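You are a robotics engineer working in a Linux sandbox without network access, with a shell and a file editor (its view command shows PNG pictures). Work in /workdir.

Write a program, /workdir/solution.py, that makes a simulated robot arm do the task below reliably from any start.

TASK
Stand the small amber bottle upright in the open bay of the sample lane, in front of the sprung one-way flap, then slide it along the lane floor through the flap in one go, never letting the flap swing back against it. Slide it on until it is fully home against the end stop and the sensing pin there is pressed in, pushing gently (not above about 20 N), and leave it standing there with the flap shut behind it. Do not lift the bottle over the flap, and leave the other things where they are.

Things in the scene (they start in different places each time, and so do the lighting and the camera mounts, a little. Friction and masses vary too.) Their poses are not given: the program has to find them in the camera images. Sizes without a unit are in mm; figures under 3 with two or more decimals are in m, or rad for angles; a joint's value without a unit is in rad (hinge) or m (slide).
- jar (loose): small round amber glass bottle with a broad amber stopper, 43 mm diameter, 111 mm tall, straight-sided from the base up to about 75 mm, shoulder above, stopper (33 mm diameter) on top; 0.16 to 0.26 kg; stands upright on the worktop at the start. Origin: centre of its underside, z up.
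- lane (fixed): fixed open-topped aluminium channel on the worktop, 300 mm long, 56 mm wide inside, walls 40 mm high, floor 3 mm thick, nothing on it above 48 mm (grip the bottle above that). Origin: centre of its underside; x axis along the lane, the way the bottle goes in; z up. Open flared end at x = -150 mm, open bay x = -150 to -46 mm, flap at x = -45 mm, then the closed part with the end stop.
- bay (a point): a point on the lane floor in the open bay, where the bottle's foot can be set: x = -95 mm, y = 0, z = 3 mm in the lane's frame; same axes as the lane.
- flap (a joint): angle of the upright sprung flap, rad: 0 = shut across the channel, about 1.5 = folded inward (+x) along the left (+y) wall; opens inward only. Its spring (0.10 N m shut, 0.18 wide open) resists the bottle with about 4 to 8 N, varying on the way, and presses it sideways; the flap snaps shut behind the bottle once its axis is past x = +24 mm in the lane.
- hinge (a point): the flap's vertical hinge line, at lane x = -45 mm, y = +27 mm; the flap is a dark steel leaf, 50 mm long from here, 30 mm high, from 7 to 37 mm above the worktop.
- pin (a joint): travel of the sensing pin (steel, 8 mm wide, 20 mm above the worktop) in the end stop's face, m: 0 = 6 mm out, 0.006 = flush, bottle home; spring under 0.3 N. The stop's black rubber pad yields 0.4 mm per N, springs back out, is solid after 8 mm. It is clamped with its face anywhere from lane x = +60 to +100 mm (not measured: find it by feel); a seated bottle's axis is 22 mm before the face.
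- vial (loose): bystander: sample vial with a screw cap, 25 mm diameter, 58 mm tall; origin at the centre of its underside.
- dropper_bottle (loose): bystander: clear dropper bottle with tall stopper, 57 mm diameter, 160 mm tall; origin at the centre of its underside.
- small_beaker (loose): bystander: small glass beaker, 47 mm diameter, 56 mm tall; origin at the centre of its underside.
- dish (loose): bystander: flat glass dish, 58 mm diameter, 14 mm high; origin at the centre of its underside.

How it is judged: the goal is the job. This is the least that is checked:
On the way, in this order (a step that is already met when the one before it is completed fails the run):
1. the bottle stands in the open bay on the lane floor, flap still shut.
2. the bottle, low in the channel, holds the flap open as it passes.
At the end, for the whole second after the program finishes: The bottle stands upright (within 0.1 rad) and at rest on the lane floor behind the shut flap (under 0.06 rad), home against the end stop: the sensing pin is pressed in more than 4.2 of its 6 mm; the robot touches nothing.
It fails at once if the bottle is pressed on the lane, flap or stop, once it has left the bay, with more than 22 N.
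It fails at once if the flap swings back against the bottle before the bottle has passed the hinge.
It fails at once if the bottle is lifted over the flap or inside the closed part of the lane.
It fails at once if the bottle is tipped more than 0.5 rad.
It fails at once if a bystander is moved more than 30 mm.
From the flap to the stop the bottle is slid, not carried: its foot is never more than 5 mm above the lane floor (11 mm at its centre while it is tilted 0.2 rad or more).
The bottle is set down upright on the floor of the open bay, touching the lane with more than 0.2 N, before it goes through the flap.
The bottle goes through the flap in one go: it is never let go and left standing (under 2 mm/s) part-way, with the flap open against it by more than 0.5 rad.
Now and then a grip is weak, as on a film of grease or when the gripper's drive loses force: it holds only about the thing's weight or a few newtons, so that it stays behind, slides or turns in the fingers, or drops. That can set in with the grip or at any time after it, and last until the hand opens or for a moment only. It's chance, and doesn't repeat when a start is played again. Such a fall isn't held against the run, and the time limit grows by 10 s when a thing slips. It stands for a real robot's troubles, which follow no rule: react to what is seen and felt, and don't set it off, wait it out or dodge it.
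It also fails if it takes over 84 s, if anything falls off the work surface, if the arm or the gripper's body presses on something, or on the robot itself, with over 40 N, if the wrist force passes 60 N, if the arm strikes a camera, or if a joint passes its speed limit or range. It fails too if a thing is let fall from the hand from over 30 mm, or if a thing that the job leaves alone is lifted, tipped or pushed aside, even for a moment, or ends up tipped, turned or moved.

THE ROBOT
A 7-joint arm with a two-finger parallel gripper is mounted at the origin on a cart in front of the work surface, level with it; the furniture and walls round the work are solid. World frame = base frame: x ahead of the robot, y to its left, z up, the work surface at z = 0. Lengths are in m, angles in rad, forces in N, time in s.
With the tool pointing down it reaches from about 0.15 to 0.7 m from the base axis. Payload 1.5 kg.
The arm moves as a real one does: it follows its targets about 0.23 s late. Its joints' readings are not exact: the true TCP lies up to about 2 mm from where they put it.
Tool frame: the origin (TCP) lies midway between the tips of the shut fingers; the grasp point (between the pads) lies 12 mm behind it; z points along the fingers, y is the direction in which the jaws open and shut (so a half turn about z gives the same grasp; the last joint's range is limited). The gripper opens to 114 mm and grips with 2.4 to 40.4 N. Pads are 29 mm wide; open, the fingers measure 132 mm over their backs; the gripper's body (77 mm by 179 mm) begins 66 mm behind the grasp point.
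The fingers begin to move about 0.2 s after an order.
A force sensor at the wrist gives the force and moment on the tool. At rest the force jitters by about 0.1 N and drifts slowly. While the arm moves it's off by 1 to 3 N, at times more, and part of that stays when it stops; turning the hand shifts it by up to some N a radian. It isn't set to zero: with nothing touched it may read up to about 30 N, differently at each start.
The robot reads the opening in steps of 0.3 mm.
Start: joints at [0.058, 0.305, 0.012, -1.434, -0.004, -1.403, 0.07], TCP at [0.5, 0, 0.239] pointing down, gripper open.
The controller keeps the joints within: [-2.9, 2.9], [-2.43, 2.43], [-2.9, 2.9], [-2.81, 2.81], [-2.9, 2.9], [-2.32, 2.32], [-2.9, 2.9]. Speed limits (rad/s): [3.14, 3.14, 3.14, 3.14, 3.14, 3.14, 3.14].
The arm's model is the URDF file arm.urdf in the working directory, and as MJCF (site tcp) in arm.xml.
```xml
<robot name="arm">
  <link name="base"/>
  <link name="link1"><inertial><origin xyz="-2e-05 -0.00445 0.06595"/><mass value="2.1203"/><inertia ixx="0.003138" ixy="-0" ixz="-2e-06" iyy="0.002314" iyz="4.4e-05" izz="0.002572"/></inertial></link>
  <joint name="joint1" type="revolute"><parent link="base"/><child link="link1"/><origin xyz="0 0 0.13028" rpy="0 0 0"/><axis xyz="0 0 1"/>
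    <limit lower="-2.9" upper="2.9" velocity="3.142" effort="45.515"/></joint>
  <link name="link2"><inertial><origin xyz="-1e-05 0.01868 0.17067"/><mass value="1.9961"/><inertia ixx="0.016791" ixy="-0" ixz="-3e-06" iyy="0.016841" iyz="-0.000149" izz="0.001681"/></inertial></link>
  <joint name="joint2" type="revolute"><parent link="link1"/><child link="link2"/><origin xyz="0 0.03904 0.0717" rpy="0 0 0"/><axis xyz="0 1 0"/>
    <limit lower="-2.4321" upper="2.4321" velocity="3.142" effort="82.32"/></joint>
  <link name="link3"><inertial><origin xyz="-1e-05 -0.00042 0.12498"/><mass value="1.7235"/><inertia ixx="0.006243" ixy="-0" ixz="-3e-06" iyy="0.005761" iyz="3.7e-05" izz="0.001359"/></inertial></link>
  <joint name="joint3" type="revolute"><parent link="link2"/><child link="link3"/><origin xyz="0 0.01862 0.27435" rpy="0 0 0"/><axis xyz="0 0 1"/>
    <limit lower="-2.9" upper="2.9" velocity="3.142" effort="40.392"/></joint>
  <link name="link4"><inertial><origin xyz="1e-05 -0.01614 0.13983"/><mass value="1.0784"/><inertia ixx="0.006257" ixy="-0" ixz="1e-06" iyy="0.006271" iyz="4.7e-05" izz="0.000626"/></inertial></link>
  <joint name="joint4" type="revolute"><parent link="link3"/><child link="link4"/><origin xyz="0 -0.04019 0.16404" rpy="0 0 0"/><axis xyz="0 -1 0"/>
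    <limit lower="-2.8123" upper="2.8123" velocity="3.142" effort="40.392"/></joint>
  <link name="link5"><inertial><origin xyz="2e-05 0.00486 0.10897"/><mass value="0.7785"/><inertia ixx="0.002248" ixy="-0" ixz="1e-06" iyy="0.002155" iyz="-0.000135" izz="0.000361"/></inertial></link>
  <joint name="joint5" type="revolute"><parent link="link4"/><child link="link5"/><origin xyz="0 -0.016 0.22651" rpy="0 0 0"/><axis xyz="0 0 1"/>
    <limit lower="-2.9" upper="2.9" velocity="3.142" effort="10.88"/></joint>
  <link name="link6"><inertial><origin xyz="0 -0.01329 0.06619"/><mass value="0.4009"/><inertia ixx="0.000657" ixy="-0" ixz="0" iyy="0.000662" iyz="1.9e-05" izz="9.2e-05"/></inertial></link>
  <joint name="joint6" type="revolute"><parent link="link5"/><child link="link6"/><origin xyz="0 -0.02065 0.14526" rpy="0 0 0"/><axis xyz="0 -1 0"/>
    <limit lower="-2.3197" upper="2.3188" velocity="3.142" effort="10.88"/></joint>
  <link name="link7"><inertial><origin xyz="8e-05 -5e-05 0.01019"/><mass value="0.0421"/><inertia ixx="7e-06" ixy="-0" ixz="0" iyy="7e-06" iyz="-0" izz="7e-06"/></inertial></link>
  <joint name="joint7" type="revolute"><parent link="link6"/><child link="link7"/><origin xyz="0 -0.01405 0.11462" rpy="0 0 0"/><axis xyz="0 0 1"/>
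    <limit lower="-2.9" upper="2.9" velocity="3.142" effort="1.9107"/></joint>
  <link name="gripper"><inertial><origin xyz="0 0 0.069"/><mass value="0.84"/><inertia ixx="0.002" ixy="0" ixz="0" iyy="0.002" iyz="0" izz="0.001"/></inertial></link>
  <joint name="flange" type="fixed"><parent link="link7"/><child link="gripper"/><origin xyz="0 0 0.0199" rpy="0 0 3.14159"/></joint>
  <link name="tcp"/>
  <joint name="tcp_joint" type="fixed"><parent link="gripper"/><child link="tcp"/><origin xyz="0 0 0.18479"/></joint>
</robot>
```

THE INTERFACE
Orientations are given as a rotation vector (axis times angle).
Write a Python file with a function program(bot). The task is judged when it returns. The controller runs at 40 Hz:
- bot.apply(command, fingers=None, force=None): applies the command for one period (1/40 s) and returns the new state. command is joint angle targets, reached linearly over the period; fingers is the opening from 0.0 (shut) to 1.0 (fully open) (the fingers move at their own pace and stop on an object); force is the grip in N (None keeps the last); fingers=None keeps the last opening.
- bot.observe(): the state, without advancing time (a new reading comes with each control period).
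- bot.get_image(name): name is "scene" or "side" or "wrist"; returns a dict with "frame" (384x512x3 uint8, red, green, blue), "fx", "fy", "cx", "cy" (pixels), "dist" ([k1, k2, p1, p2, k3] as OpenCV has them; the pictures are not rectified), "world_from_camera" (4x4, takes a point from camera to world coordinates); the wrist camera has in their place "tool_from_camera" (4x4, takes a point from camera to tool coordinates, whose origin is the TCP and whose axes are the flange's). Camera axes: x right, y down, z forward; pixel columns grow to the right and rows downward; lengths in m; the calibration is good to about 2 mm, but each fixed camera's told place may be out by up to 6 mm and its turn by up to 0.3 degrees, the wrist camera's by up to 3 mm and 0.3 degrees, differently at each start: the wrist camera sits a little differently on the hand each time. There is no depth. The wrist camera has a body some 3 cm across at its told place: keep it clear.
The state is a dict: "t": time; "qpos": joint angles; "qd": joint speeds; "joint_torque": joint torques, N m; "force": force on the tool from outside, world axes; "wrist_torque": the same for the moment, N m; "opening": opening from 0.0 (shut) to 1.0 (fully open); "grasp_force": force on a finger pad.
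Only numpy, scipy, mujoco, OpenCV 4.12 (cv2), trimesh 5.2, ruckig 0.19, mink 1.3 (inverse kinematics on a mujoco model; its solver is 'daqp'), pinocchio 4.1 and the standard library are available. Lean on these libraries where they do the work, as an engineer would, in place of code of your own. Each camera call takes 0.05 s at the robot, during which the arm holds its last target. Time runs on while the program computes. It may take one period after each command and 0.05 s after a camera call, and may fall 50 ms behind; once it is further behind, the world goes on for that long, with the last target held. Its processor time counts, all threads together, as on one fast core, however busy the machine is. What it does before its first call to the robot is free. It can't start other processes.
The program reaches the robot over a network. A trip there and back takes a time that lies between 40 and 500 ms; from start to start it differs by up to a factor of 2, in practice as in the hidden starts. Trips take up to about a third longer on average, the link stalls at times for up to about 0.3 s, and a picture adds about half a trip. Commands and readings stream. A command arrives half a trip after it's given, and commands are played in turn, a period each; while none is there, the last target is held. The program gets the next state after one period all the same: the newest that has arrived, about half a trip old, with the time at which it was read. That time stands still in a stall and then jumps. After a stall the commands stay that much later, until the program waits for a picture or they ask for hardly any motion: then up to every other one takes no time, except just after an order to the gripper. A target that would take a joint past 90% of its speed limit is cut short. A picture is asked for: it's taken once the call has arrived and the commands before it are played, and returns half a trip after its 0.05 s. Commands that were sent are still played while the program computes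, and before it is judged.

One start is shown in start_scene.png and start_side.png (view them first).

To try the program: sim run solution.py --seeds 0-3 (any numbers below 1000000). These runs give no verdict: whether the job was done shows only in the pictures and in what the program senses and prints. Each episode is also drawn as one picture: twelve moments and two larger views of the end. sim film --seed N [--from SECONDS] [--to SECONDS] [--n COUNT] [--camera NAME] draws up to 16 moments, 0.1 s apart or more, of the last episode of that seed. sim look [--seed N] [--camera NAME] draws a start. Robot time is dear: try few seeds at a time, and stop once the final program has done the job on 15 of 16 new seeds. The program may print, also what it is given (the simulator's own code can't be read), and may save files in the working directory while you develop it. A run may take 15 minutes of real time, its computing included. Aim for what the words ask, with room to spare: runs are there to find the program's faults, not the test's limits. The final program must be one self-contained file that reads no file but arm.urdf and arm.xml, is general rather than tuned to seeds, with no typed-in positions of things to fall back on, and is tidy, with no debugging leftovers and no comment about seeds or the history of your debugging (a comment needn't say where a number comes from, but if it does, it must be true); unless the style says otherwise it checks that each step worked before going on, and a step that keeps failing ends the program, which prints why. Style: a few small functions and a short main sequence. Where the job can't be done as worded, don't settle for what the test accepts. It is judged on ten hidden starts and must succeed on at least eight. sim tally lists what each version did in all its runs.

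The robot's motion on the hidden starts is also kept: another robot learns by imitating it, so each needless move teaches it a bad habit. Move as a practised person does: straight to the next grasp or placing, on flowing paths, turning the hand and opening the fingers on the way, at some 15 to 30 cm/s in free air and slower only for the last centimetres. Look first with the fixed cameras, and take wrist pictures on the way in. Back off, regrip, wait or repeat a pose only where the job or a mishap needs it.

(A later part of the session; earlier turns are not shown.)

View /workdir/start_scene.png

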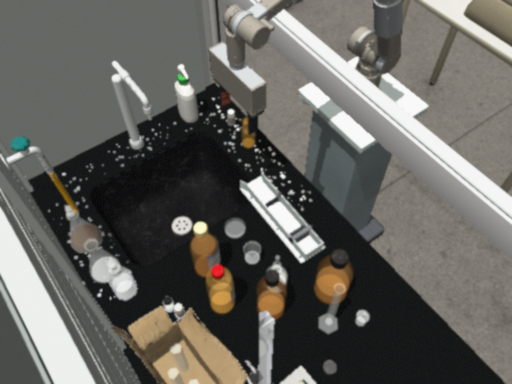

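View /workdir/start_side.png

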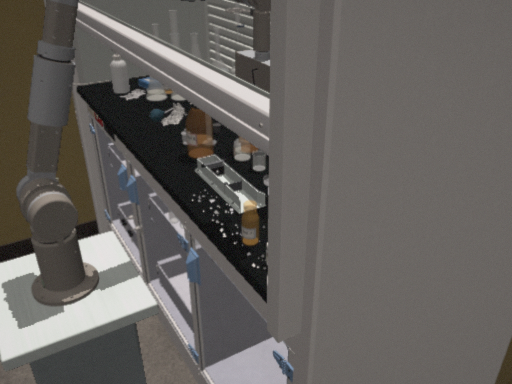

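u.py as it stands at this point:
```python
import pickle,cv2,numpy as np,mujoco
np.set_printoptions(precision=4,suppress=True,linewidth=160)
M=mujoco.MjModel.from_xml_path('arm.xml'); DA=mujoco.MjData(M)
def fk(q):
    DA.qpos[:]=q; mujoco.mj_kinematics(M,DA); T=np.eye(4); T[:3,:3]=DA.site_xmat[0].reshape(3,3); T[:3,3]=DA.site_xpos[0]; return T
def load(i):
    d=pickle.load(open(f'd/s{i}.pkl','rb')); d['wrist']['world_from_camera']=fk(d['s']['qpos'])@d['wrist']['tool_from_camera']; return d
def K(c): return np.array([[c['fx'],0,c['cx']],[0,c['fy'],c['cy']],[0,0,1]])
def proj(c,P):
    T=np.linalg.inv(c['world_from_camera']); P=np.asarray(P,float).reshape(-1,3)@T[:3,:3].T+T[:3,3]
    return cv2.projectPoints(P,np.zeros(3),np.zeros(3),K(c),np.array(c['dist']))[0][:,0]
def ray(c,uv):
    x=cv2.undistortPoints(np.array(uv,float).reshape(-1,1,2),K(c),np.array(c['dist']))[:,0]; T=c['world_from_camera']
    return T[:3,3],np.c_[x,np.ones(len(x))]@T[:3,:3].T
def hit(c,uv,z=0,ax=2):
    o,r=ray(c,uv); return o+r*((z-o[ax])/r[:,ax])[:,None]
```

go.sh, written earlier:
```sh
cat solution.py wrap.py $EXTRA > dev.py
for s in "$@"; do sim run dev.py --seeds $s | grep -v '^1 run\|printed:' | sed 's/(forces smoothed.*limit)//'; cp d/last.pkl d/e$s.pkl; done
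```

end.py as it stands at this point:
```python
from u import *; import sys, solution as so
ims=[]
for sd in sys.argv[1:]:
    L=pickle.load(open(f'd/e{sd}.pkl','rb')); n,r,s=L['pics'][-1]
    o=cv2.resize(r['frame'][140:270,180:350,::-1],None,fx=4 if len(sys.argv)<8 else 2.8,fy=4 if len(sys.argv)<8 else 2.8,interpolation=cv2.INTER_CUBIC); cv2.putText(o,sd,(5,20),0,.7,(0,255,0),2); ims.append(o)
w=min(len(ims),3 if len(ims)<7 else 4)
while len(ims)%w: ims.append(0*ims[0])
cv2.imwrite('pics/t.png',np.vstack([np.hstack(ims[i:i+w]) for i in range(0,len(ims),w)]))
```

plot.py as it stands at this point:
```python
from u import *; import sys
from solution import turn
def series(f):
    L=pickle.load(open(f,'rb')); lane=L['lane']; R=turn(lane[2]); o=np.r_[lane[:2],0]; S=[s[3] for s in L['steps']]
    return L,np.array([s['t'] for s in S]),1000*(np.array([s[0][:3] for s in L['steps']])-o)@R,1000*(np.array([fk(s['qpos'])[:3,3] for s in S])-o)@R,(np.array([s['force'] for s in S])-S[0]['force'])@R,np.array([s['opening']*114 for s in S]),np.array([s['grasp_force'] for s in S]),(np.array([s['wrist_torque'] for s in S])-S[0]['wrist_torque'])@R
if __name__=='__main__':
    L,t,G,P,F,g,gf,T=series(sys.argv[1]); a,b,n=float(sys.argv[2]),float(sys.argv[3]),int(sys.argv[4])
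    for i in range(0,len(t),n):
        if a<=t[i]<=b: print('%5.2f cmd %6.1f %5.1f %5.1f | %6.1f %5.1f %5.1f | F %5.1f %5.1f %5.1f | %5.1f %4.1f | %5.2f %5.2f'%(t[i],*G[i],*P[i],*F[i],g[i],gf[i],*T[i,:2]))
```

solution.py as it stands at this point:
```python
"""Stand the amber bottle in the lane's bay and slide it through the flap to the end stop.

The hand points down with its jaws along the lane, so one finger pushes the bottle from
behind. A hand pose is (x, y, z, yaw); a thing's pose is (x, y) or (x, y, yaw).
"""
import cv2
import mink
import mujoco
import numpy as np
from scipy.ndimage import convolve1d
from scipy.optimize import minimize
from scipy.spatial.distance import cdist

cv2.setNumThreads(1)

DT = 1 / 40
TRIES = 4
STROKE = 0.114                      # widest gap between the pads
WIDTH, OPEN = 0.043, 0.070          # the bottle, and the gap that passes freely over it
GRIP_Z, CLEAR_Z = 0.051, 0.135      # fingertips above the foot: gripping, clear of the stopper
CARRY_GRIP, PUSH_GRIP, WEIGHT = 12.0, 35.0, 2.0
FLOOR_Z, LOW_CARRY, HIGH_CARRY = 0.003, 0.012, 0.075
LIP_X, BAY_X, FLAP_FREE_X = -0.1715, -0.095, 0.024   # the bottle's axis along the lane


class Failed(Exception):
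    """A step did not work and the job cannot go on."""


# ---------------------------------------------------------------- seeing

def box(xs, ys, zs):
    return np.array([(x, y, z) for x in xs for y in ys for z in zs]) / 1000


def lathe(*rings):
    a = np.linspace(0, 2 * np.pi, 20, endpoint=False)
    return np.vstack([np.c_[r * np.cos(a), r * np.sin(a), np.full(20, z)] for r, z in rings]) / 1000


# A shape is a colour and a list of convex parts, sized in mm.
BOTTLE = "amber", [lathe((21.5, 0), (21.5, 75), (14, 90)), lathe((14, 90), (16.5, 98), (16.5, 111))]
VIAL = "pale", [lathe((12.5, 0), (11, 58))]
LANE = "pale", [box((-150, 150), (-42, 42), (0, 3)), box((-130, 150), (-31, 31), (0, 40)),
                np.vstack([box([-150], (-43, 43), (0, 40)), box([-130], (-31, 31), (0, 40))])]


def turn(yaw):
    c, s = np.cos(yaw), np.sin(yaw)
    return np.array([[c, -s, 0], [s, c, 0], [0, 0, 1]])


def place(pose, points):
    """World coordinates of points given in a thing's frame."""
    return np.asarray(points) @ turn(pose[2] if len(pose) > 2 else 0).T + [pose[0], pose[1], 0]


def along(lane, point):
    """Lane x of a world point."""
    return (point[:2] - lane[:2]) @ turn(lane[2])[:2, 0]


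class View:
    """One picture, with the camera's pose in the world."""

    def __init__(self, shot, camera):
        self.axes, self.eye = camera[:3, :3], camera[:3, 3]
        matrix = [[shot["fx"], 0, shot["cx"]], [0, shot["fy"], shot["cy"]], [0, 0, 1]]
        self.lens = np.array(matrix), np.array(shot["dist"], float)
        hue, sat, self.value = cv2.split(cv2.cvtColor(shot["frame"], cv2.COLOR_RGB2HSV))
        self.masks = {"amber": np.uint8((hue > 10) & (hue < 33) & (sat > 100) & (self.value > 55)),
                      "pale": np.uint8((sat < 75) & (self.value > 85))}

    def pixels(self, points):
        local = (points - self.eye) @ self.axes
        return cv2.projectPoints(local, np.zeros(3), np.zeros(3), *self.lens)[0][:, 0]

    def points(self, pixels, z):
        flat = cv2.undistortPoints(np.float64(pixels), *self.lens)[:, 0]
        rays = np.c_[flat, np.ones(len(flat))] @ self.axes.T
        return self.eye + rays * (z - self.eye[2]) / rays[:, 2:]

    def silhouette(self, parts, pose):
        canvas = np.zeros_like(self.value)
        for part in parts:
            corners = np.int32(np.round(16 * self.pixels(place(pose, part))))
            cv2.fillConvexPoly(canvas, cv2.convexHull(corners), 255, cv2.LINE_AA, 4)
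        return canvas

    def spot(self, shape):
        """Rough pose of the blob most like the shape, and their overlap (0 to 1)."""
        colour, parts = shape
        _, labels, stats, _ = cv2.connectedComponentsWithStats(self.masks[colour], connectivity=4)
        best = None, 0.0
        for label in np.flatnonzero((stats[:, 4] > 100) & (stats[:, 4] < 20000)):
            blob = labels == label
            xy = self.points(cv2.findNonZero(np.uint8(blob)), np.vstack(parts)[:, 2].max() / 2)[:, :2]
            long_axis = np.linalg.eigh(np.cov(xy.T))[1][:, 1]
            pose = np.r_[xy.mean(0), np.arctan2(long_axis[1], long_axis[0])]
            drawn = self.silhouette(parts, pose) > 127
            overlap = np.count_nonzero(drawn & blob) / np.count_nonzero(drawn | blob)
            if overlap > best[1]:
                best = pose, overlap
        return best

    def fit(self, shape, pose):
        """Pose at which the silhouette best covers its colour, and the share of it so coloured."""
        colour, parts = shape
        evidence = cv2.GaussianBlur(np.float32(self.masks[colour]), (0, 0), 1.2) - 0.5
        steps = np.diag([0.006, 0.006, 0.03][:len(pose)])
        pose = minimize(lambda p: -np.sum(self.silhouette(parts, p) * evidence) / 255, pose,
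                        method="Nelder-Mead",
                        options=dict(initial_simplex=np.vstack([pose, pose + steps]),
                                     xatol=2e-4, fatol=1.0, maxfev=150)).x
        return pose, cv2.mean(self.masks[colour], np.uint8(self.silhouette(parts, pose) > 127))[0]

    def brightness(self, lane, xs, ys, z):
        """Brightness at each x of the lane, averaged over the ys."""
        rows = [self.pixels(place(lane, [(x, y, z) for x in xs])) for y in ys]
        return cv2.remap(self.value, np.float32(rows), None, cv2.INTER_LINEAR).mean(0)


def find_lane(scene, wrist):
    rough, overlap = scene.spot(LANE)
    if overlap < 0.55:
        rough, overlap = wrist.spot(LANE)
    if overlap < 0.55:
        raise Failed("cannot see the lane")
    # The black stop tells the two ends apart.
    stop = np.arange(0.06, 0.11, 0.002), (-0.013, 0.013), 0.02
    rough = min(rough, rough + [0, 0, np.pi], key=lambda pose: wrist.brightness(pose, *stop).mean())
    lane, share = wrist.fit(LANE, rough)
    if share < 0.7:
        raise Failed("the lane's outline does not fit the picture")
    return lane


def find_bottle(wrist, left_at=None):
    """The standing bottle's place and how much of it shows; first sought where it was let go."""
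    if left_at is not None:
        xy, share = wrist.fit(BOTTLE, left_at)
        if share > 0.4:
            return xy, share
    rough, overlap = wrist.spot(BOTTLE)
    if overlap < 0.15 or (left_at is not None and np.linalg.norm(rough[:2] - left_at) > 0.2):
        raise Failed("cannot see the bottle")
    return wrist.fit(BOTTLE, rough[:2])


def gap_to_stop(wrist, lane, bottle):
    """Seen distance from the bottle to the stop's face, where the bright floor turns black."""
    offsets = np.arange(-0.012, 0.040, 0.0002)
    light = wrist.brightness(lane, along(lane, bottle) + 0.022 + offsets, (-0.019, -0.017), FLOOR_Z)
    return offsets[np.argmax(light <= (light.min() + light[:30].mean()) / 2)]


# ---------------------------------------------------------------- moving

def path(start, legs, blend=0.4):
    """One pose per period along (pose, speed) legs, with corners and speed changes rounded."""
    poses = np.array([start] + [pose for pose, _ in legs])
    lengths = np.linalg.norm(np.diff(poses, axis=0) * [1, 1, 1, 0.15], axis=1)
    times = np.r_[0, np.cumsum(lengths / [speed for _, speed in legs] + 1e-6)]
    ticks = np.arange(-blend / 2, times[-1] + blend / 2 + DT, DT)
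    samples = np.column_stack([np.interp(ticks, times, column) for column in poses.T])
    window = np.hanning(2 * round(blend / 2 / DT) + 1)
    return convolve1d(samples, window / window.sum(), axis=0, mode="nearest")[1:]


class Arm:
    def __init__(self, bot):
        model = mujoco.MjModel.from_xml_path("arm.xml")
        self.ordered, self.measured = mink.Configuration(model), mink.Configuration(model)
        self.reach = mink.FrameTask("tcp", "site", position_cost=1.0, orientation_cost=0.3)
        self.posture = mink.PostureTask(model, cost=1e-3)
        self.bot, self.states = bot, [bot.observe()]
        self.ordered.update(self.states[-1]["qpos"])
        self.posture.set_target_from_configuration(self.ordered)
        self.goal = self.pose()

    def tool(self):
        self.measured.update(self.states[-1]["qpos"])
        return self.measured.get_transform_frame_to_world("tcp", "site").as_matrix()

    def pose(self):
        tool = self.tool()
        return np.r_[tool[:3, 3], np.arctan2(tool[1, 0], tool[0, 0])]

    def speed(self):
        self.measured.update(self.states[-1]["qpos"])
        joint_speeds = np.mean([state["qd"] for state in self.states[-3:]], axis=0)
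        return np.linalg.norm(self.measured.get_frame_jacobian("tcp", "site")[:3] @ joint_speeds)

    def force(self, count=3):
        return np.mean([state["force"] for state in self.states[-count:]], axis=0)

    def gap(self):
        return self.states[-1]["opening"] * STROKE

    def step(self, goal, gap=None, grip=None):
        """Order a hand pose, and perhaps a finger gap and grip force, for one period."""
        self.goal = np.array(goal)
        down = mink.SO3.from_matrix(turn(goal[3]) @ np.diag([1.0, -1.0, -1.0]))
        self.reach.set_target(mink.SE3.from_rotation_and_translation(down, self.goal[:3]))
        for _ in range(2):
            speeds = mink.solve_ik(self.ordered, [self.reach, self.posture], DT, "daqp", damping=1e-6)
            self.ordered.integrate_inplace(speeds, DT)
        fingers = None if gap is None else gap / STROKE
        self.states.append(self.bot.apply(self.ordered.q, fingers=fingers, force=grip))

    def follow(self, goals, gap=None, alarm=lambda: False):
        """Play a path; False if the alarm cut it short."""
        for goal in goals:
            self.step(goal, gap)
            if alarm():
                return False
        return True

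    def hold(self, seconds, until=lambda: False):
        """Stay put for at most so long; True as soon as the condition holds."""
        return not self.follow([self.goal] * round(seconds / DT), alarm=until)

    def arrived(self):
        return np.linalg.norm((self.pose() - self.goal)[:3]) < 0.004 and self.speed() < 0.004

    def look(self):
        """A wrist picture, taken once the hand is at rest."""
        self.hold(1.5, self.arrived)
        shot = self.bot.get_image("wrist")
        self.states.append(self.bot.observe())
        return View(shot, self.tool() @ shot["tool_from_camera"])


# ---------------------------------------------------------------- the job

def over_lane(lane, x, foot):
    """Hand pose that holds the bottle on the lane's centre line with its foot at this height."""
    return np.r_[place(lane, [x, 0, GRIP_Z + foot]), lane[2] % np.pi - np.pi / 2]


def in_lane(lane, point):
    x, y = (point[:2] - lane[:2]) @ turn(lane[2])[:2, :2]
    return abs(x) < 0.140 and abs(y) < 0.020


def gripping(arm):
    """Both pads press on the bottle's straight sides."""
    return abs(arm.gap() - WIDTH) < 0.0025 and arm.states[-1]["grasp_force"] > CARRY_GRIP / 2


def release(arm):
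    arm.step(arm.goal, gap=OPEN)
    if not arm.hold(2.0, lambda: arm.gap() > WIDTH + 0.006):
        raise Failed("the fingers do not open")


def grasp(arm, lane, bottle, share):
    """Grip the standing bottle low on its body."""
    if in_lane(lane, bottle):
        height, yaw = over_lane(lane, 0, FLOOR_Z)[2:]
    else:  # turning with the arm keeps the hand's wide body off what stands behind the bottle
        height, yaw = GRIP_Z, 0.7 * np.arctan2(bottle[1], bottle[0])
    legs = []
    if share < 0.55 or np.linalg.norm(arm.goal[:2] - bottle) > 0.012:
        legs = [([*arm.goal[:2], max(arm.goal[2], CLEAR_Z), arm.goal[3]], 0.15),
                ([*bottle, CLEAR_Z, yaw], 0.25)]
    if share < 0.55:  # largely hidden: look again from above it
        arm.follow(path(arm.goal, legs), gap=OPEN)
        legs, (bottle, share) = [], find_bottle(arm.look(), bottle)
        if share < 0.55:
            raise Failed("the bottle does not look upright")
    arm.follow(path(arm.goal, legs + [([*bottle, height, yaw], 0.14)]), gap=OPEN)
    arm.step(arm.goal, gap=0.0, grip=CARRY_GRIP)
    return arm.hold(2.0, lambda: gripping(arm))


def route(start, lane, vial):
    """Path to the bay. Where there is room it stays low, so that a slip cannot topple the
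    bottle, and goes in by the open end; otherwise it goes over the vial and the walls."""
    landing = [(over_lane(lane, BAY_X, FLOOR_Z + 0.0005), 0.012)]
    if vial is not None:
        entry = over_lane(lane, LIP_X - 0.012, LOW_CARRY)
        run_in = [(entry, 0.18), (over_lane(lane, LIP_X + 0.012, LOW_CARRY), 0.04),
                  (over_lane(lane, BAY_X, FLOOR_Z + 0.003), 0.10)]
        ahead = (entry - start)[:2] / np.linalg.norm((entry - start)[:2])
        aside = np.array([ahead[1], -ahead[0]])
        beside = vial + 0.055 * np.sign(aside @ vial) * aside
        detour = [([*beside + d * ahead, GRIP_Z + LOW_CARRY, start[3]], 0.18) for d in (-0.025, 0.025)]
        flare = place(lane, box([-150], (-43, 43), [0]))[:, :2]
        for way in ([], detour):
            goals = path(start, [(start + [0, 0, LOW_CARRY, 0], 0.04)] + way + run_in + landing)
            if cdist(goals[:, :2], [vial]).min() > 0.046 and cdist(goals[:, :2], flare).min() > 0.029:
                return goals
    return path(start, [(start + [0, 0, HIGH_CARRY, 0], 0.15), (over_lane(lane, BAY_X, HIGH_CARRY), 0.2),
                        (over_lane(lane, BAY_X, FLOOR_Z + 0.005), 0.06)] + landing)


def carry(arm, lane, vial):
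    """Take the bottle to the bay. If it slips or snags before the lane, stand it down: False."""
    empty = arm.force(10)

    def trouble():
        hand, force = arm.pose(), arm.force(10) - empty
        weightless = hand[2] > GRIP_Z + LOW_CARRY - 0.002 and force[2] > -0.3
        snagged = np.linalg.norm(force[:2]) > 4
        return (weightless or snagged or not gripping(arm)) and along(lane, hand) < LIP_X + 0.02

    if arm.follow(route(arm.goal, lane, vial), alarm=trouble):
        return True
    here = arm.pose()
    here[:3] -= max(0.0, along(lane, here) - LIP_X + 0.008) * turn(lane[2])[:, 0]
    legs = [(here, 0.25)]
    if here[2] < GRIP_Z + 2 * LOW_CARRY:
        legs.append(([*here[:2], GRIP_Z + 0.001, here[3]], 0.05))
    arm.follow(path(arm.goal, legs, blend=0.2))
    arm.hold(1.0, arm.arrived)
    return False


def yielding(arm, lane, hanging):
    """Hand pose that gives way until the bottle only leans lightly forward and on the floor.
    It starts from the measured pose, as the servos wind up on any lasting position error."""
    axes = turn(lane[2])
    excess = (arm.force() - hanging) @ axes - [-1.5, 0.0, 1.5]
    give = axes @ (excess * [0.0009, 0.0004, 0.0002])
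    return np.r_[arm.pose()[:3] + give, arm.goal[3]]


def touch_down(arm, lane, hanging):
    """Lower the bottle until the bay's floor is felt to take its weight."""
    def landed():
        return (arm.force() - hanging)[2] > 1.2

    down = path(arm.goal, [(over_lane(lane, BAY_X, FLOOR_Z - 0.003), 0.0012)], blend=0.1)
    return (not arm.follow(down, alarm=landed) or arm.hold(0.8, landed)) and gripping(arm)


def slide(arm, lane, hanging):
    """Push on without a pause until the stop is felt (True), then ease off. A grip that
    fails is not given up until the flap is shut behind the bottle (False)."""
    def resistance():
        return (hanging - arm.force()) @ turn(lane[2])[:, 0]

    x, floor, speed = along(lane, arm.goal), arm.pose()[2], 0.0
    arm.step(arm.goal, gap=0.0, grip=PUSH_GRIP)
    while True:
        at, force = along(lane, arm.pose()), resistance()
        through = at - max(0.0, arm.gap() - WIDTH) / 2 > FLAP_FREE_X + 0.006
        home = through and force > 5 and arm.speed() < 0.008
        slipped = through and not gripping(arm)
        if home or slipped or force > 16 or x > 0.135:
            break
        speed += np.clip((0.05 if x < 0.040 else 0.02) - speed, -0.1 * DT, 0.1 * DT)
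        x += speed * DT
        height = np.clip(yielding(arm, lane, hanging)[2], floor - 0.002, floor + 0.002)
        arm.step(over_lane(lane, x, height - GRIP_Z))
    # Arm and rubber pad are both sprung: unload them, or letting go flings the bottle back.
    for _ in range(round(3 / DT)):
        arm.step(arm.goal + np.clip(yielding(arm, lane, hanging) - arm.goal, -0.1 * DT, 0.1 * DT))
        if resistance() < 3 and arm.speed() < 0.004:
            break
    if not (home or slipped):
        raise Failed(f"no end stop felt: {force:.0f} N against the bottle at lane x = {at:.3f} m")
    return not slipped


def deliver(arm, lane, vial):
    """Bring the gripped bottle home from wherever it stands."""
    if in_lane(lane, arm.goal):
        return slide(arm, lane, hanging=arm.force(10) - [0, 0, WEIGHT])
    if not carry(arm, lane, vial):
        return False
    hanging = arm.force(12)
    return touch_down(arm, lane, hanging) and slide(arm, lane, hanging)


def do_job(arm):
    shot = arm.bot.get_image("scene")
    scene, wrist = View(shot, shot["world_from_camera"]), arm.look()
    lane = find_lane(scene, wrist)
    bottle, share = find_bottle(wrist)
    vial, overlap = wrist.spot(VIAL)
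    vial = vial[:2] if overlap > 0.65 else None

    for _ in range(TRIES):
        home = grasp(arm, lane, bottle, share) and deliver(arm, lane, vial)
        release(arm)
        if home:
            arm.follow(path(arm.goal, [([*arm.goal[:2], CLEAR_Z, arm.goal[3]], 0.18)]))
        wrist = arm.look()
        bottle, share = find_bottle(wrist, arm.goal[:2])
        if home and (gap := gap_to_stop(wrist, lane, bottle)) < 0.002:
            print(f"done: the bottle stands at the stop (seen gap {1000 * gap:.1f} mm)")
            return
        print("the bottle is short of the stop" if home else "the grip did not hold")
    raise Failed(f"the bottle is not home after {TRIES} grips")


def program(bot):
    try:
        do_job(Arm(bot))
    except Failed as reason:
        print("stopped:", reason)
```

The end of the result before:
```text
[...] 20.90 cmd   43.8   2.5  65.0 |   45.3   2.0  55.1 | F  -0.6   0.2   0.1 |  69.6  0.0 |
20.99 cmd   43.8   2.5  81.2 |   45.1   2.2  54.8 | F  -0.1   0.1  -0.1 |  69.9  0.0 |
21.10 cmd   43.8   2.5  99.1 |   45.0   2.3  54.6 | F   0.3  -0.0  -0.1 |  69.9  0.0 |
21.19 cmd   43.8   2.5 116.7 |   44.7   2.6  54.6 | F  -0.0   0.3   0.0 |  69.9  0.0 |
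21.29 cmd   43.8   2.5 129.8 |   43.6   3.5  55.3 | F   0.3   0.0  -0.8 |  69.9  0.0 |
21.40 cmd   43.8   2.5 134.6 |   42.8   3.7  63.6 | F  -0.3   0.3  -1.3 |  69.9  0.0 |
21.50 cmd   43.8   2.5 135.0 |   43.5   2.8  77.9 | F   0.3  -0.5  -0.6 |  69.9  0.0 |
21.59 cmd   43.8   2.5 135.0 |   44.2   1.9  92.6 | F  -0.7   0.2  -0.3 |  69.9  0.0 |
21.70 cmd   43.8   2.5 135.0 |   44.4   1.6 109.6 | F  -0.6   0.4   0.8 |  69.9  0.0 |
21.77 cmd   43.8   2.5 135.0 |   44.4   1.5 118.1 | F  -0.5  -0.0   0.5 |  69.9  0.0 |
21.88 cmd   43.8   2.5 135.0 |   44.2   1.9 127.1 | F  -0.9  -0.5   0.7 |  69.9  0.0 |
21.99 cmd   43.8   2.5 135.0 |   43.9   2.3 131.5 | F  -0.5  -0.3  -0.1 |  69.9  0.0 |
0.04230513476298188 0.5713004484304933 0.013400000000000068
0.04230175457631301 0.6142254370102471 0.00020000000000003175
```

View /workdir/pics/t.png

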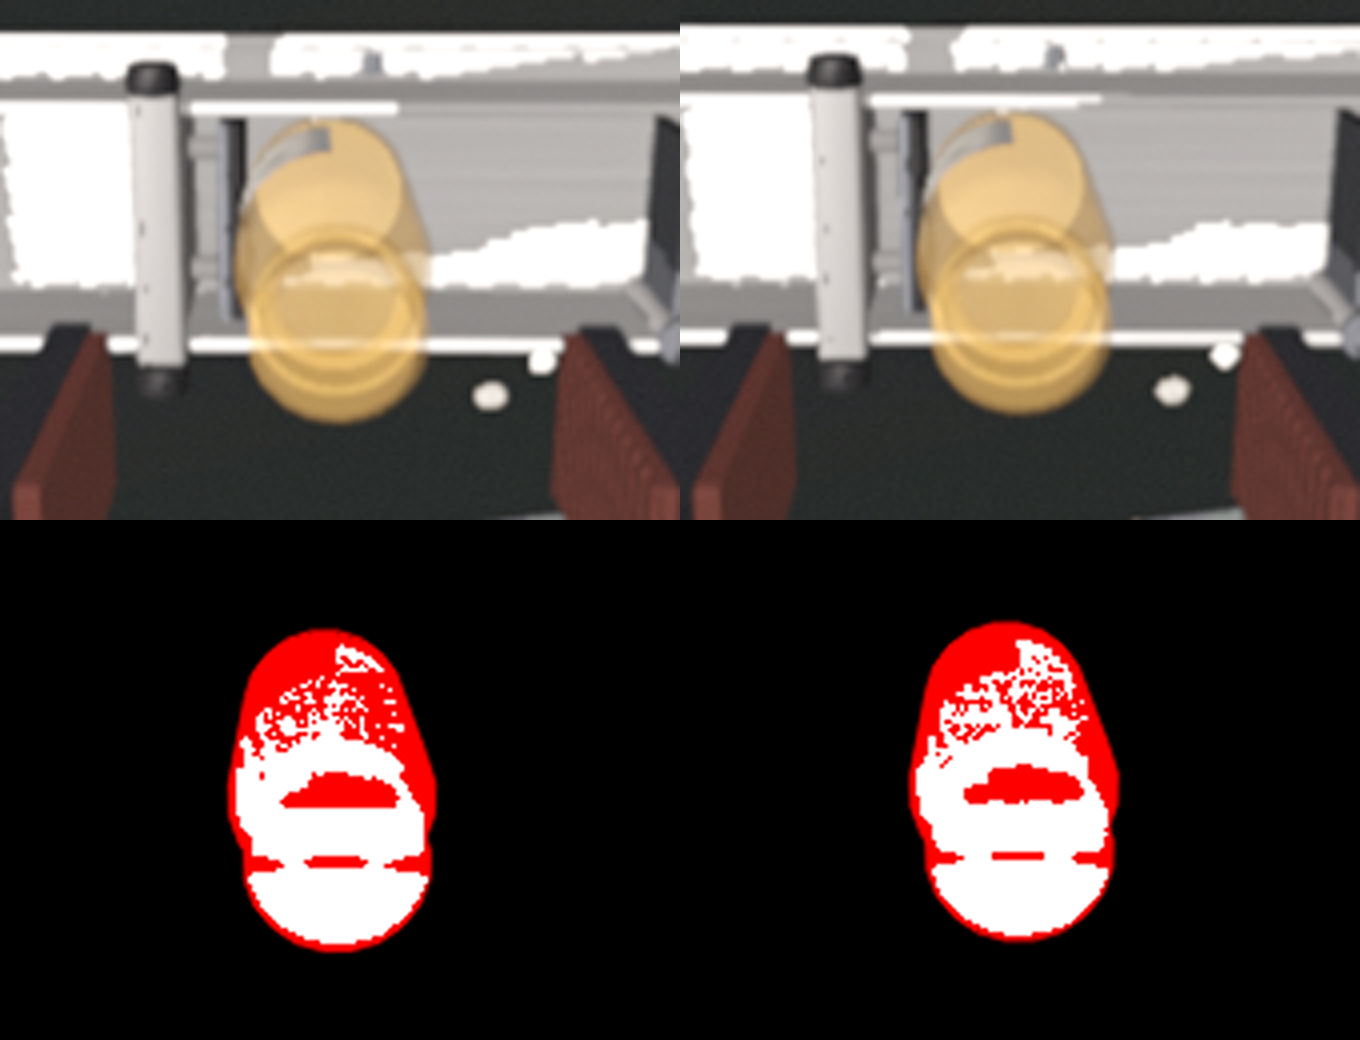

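```bash
cd /workdir; python - <<'E'
s=open('solution.py').read()
def R(a,b):
    global s
    assert a in s,a
    s=s.replace(a,b)
a=s.index('def gap_to_stop'); b=s.index('# ---------------------------------------------------------------- moving')
s=s[:a]+'''def find_seat(wrist, lane):
    """Lane x of a seated bottle, from where the bright floor meets the stop's black face."""
    xs = np.arange(0.045, 0.115, 0.0002)
    light = wrist.brightness(lane, xs, (-0.014, -0.012, -0.010), FLOOR_Z)
    return xs[np.argmax(light <= 0.6 * light.min() + 0.4 * light[:40].min())] - 0.022


'''+s[b:]
R('''        self.masks = {"amber": np.uint8((hue > 10) & (hue < 33) & (sat > 100) & (self.value > 55)),''','''        vivid = sat > np.where(self.value > 190, 70, 100)  # glass is paler over bright metal
        self.masks = {"amber": np.uint8((hue > 10) & (hue < 33) & vivid & (self.value > 55)),''')
R("[-1.5, 0.0, 1.5]","[-2.5, 0.0, 1.5]"); R("[0.0009, 0.0004, 0.0002]","[0.0007, 0.0003, 0.00025]")
R("resistance() < 3 and","resistance() < 4 and")
R("def slide(arm, lane, hanging)","def slide(arm, lane, seat, hanging)")
R("force > 5 and arm","force > (4.5 if at > seat - 0.008 else 8) and arm")
R("(0.05 if x < 0.040 else 0.02)","(0.05 if x < seat - 0.016 else 0.01)")
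R("def deliver(arm, lane, vial)","def deliver(arm, lane, seat, vial)")
R("slide(arm, lane, hanging","slide(arm, lane, seat, hanging"); R("and deliver(arm, lane, vial)","and deliver(arm, lane, seat, vial)")
R("    bottle, share = find_bottle(wrist)\n","    seat = min(find_seat(wrist, lane), 0.078)\n    bottle, share = find_bottle(wrist)\n")
R("(gap := gap_to_stop(wrist, lane, bottle))","(gap := find_seat(wrist, lane) - along(lane, bottle))")
open('solution.py','w').write(s)
E
cat > t5.py <<'E'
from u import *; import solution as so
for i in range(12):
    d=load(i); W,S=[so.View(d[n],d[n]['world_from_camera']) for n in ('wrist','scene')]
    l=so.find_lane(S,W); b,sh=so.find_bottle(W); v,o=W.spot(so.VIAL); g=so.route(np.r_[b,.051,0],l,v[:2] if o>.65 else None)
    print(i,l,round(so.find_seat(W,l)*1e3,1),b,round(sh,2),v[:2],round(o,2),'top',g[:,2].max().round(3),len(g)/40)
for sd in (1,2,11):
  L=pickle.load(open(f'd/e{sd}.pkl','rb'))
  for n,r,s in L['pics'][2:]:
    w=so.View(r,fk(s['qpos'])@r['tool_from_camera']); b,sh=so.find_bottle(w,fk(s['qpos'])[:2,3]); print(sd,so.along(L['lane'],b),sh,so.find_seat(w,L['lane']))
E
python t5.py
cat > summ.py <<'E'
from plot import *; import solution as so
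for sd in sys.argv[1:]:
    L,t,G,P,F,g,gf,T=series(f'd/e{sd}.pkl'); n,r,s=L['pics'][1]; w=so.View(r,fk(s['qpos'])@r['tool_from_camera'])
    h=gf>5; i0=np.argmax(h); e=F[i0-9:i0+1].mean(0); Fs=np.array([F[max(0,i-9):i+1].mean(0) for i in range(len(F))])-e
    c=h&(P[:,2]>61)&(P[:,0]<-151); W=np.median(F[c],0) if c.any() else np.zeros(3); C=F-W; sl=h&(P[:,0]>-85); fl=sl&(P[:,0]<28); st=sl&(P[:,0]>=28)
    bay=h&(abs(P[:,0]+95)<1.5)&(C[:,2]>.7); pre=h&(P[:,0]>-70)&(P[:,0]<20)
    if not st.any(): print(sd,'incomplete'); continue
    k=np.flatnonzero(st)[np.argmin(C[st,0])]; last=np.flatnonzero(h)[-1]
    print(sd,'carry Fz max %.1f Fxy %.1f | bay %.1fs | flap |F| %.1f up %.1f lift %.1f minstep %.2f y %.1f..%.1f| stop |F| %.1f up %.1f | seen %.1f felt %.1f let go %.1f at %.1fN'%(Fs[c,2].max(),np.linalg.norm(Fs[c,:2],axis=1).max(),bay.sum()/40,np.linalg.norm(C[fl],axis=1).max(),C[fl,2].max(),P[sl,2].max()-np.median(P[bay,2]),np.diff(P[pre,0]).min(),P[sl,1].min(),P[sl,1].max(),np.linalg.norm(C[st],axis=1).max(),C[st,2].max(),1e3*so.find_seat(w,L['lane']),P[k,0]+.4*(C[k,0]+1.5),P[last,0],-C[last,0]))
E
bash go.sh 5 7 9 10; python summ.py 5 7 9 10; python end.py 5 7 9 10
```

View /workdir/pics/t.png

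```text
0 [0.4572 0.2283 1.619 ] 69.6 [ 0.4448 -0.0771] 0.81 [ 0.4295 -0.1771] 0.75 top 0.063 2.85
1 [0.5043 0.1942 1.7265] 56.6 [ 0.4326 -0.2049] 0.91 [ 0.4218 -0.0455] 0.89 top 0.063 3.5
2 [0.4624 0.2111 1.4058] 42.2 [ 0.429  -0.0522] 0.8 [ 0.4192 -0.1859] 0.74 top 0.063 2.65
3 [0.487  0.1779 1.5474] 46.2 [ 0.4301 -0.0549] 0.9 [ 0.4387 -0.2096] 0.75 top 0.063 2.575
4 [0.4631 0.2127 1.7163] 46.0 [ 0.4491 -0.1844] 0.88 [ 0.4282 -0.0498] 0.67 top 0.063 3.425
5 [0.4757 0.1719 1.5135] 42.2 [ 0.4332 -0.0403] 0.83 [ 0.69   -0.2586] 0.6 top 0.126 3.025
6 [0.4766 0.2393 1.6503] 55.0 [ 0.4132 -0.0399] 0.81 [ 0.4363 -0.2107] 0.74 top 0.063 2.85
7 [0.4686 0.1912 1.3194] 73.0 [ 0.4435 -0.1894] 0.81 [ 0.4197 -0.0607] 0.86 top 0.063 3.5
8 [0.4981 0.2311 1.526 ] 55.0 [ 0.4196 -0.0701] 0.83 [ 0.4148 -0.1919] 0.73 top 0.063 2.925
9 [0.4995 0.2149 1.7398] 80.4 [ 0.4152 -0.0467] 0.74 [ 0.4154 -0.1969] 0.67 top 0.063 2.95
10 [0.4646 0.2086 1.6588] 73.6 [ 0.4301 -0.1667] 0.68 [ 0.4309 -0.0504] 0.75 top 0.063 3.325
11 [0.4586 0.1777 1.3488] 45.2 [ 0.4479 -0.1845] 0.9 [ 0.4343 -0.0706] 0.92 top 0.063 3.5
1 0.05594554534505319 0.8579251597201095 0.0551999999999998
2 0.042256483626668555 0.8112811281128114 0.04159999999999988
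2 0.04197364595652738 0.8101418653788107 0.04159999999999988
11 0.047447004885197104 0.8494266747133373 0.04619999999999986
seed 5: ran (16.98 s)
  peaks : {'wrist_N': 12.78, 'joint_speed': 0.21}
    done: the bottle stands at the stop (seen gap -0.3 mm)
seed 5 drawn, picture: /workdir/pics/film_18_5.png
seed 7: ran (17.83 s, 0.05 s of it while the program computed)
  peaks : {'wrist_N': 9.73, 'joint_speed': 0.15}
    done: the bottle stands at the stop (seen gap -0.8 mm)
seed 7 drawn, picture: /workdir/pics/film_19_7.png
seed 9: ran (17.25 s)
  peaks : {'wrist_N': 9.85, 'joint_speed': 0.21}
    done: the bottle stands at the stop (seen gap -0.5 mm)
seed 9 drawn, picture: /workdir/pics/film_20_9.png
seed 10: ran (16.75 s, 0.05 s of it while the program computed)
  peaks : {'wrist_N': 8.96, 'joint_speed': 0.24}
    done: the bottle stands at the stop (seen gap -0.2 mm)
seed 10 drawn, picture: /workdir/pics/film_21_10.png
5 carry Fz max -1.2 Fxy 0.5 | bay 1.0s | flap |F| 13.4 up 5.6 lift 1.1 minstep -0.40 y -5.0..7.0| stop |F| 8.3 up 6.1 | seen 42.4 felt 42.9 let go 43.5 at 2.3N
7 carry Fz max -1.9 Fxy 0.8 | bay 0.9s | flap |F| 11.1 up 7.1 lift 0.7 minstep -0.01 y -5.0..6.4| stop |F| 10.8 up 7.4 | seen 73.0 felt 72.2 let go 73.1 at 2.9N
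9 carry Fz max -1.5 Fxy 0.9 | bay 0.9s | flap |F| 10.1 up 3.8 lift 0.7 minstep 0.13 y -5.2..4.3| stop |F| 9.1 up 7.3 | seen 81.0 felt 82.0 let go 83.5 at 3.3N
10 carry Fz max -2.4 Fxy 0.8 | bay 0.9s | flap |F| 9.6 up 3.2 lift 1.2 minstep -0.04 y -5.7..7.0| stop |F| 8.6 up 7.2 | seen 73.6 felt 70.9 let go 72.2 at 2.6N
```

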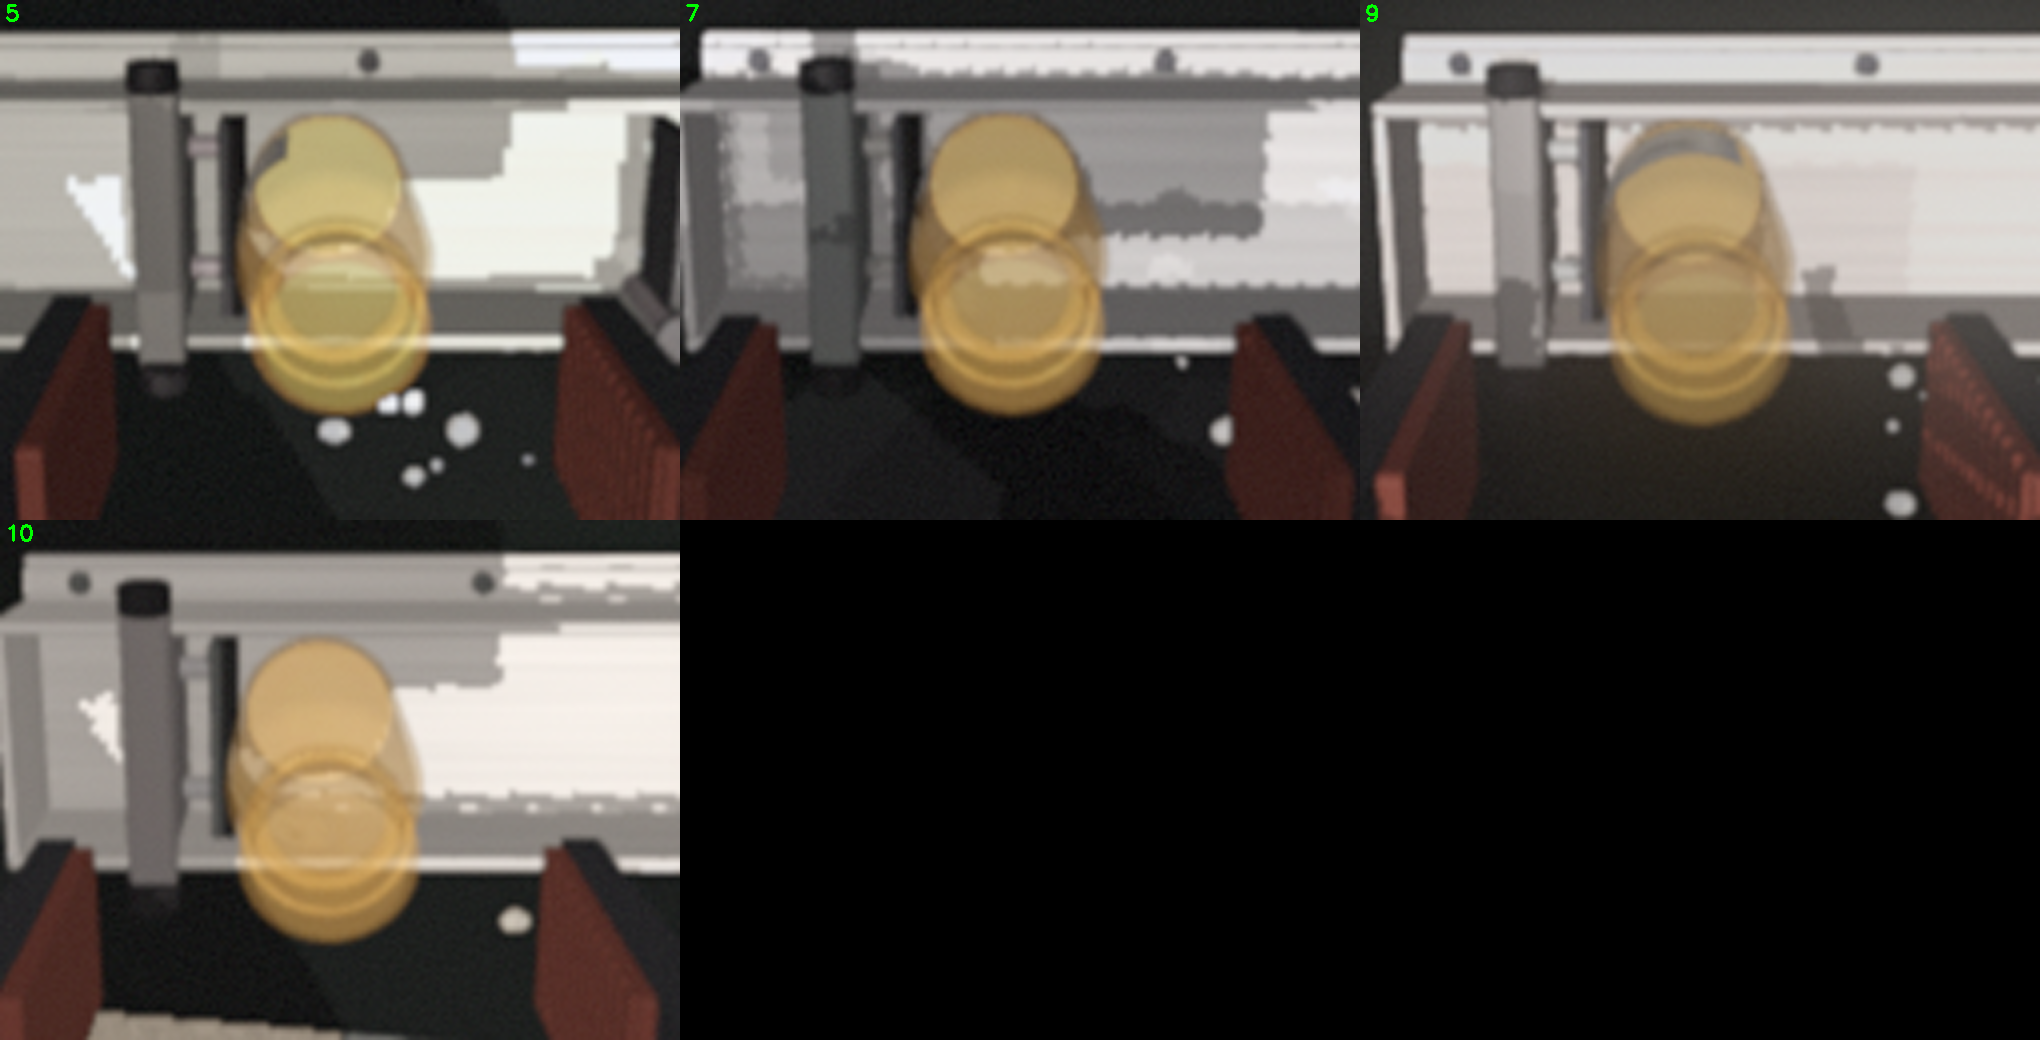

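```bash
cd /workdir; python - <<'E'
from plot import *
L,t,G,P,F,g,gf,T=series('d/e5.pkl'); m=np.flatnonzero((gf>20)&(P[:,0]>-75)&(P[:,0]<32))
for i in m[::2]: print('%5.2f cmd %6.1f %5.1f %5.1f | %6.1f %5.1f %5.1f | F %5.1f %5.1f %5.1f'%(t[i],*G[i],*P[i],*F[i]))
for sd in (1,2,5,7,9,10):
    L,t,G,P,F,g,gf,T=series(f'd/e{sd}.pkl'); m=(gf>20)&(P[:,0]>10)&(P[:,0]<38); print(sd,F[m,1].max())
E
sed -i 's/            if overlap > best\[1\]:/            if overlap > best[1] and np.linalg.norm(pose[:2]) < REACH:/; s/^STROKE = .*/&\nREACH = 0.66/; s/Rough pose of the blob most like/Rough pose of the blob in reach most like/' solution.py; python t5.py | head -12 | cut -c50-
```

```text
 8.46 cmd  -45.6   0.0  54.6 |  -74.3   0.9  54.4 | F  -1.2  -0.6   0.4
 8.51 cmd  -43.1   0.0  54.6 |  -70.5   1.0  54.4 | F  -1.6  -0.2   0.5
 8.56 cmd  -40.6  -0.0  54.6 |  -66.2   1.2  54.4 | F  -0.3  -1.2   0.3
 8.59 cmd  -38.1  -0.0  54.5 |  -65.1   1.2  54.5 | F  -3.3  -0.9   0.1
 8.66 cmd  -35.6   0.0  54.5 |  -65.6   1.1  54.5 | F  -3.1  -0.1  -0.4
 8.71 cmd  -33.1   0.0  54.5 |  -64.5   1.1  54.5 | F  -5.3  -0.8   0.1
 8.76 cmd  -30.6  -0.0  54.7 |  -62.9   1.1  54.6 | F  -5.6  -0.1   0.8
 8.80 cmd  -28.1  -0.0  54.8 |  -61.4   1.2  54.6 | F  -5.6   0.5   1.1
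 8.85 cmd  -25.6  -0.0  54.9 |  -59.8   1.2  54.6 | F  -6.8   0.7   1.8
 8.89 cmd  -23.1   0.0  55.1 |  -58.9   1.3  54.6 | F  -7.5   0.8   2.3
 8.93 cmd  -20.6   0.0  55.2 |  -58.1   1.2  54.6 | F  -8.0   0.8   2.6
 9.01 cmd  -18.1  -0.0  55.3 |  -56.2   1.2  54.6 | F  -9.8   1.3   3.3
 9.05 cmd  -15.6  -0.0  55.5 |  -55.5   1.2  54.7 | F -10.8   1.3   3.9
 9.10 cmd  -13.1   0.0  55.7 |  -54.6   1.0  54.7 | F -12.1   1.5   4.2
 9.16 cmd  -10.6   0.0  55.8 |  -52.8   0.5  54.7 | F -12.3   0.6   4.2
 9.20 cmd   -8.1  -0.0  55.8 |  -50.8  -0.2  54.7 | F -12.0  -0.3   2.5
 9.25 cmd   -5.6  -0.0  55.3 |  -47.1  -1.7  54.7 | F  -9.8  -2.0   0.4
 9.31 cmd   -3.1   0.0  54.9 |  -41.2  -2.9  54.8 | F  -6.9  -3.2  -1.1
 9.34 cmd   -0.6   0.0  54.7 |  -37.9  -3.3  54.9 | F  -5.3  -3.4  -1.2
 9.40 cmd    1.9   0.0  54.7 |  -32.3  -5.0  55.0 | F  -4.0  -4.4  -3.1
 9.46 cmd    4.4  -0.0  54.6 |  -28.8  -4.8  55.2 | F  -5.4  -2.9  -1.8
 9.50 cmd    6.9  -0.0  54.8 |  -26.9  -4.9  55.2 | F  -6.4  -3.5  -1.9
 9.56 cmd    9.4   0.0  54.9 |  -24.0  -4.9  55.4 | F  -6.0  -3.5  -1.7
 9.61 cmd   11.9   0.0  55.0 |  -21.2  -4.9  55.5 | F  -5.6  -3.7  -0.9
 9.64 cmd   14.4  -0.0  55.2 |  -19.0  -4.9  55.5 | F  -5.2  -3.4  -1.6
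 9.71 cmd   16.9  -0.0  55.2 |  -14.6  -4.8  55.5 | F  -4.1  -3.8  -1.3
 9.73 cmd   19.4   0.0  55.2 |  -12.9  -4.8  55.4 | F  -3.9  -3.8  -1.3
 9.78 cmd   21.9   0.0  55.1 |   -9.6  -4.7  55.3 | F  -4.2  -4.0  -1.6
 9.86 cmd   24.4   0.0  55.0 |   -4.6  -4.1  55.2 | F  -3.0  -3.9  -1.4
 9.91 cmd   26.9  -0.0  54.9 |   -1.4  -3.1  55.1 | F  -2.4  -3.4  -1.7
 9.96 cmd   29.2  -0.0  54.7 |    1.7  -2.3  55.0 | F  -2.2  -3.1  -2.1
 9.99 cmd   31.3   0.0  54.5 |    3.6  -2.0  55.0 | F  -2.5  -3.7  -1.9
10.05 cmd   33.1   0.0  54.6 |    6.8  -1.4  55.0 | F  -2.3  -3.3  -1.3
10.10 cmd   34.6  -0.0  54.7 |   10.3  -1.3  55.1 | F  -0.8  -3.5  -1.5
10.14 cmd   35.9  -0.0  54.8 |   13.2  -1.1  55.3 | F  -0.9  -4.2  -1.5
10.20 cmd   37.0   0.0  55.1 |   16.6  -0.4  55.3 | F  -0.5  -3.5  -1.5
10.26 cmd   37.8   0.0  55.0 |   20.1   0.0  55.3 | F  -2.5  -3.8  -1.5
10.31 cmd   38.4  -0.0  54.8 |   25.5   3.7  54.8 | F   2.3   0.8  -0.8
10.36 cmd   38.9  -0.0  54.4 |   27.7   6.6  54.5 | F   0.3  -0.0   1.1
10.40 cmd   39.4  -0.0  54.7 |   28.6   6.6  54.5 | F  -1.2   0.2   1.5
10.45 cmd   39.9  -0.0  55.0 |   28.7   6.0  54.5 | F  -1.1   2.1   3.5
10.50 cmd   40.4  -0.0  55.5 |   28.8   5.1  54.6 | F  -1.2   2.6   4.8
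10.54 cmd   40.9  -0.0  55.8 |   29.2   4.6  54.6 | F  -2.5   2.5   4.5
10.61 cmd   41.4   0.0  55.7 |   31.4   2.9  54.5 | F  -1.9   1.6   2.4
1 1.7272437671854548
2 2.551244996972308
5 2.9992786983380717
7 2.8569328039805733
9 2.1030394338852907
10 3.2160893369785506
.81 [ 0.4295 -0.1771] 0.75 top 0.063 2.85
.91 [ 0.4218 -0.0455] 0.89 top 0.063 3.5
.8 [ 0.4192 -0.1859] 0.74 top 0.063 2.65
.9 [ 0.4387 -0.2096] 0.75 top 0.063 2.575
.88 [ 0.4282 -0.0498] 0.67 top 0.063 3.425
.83 [ 0.4216 -0.1841] 0.26 top 0.126 3.025
.81 [ 0.4363 -0.2107] 0.74 top 0.063 2.85
.81 [ 0.4197 -0.0607] 0.86 top 0.063 3.5
.83 [ 0.4148 -0.1919] 0.73 top 0.063 2.925
.74 [ 0.4154 -0.1969] 0.67 top 0.063 2.95
0.68 [ 0.4309 -0.0504] 0.75 top 0.063 3.325
0.9 [ 0.4343 -0.0706] 0.92 top 0.063 3.5
```

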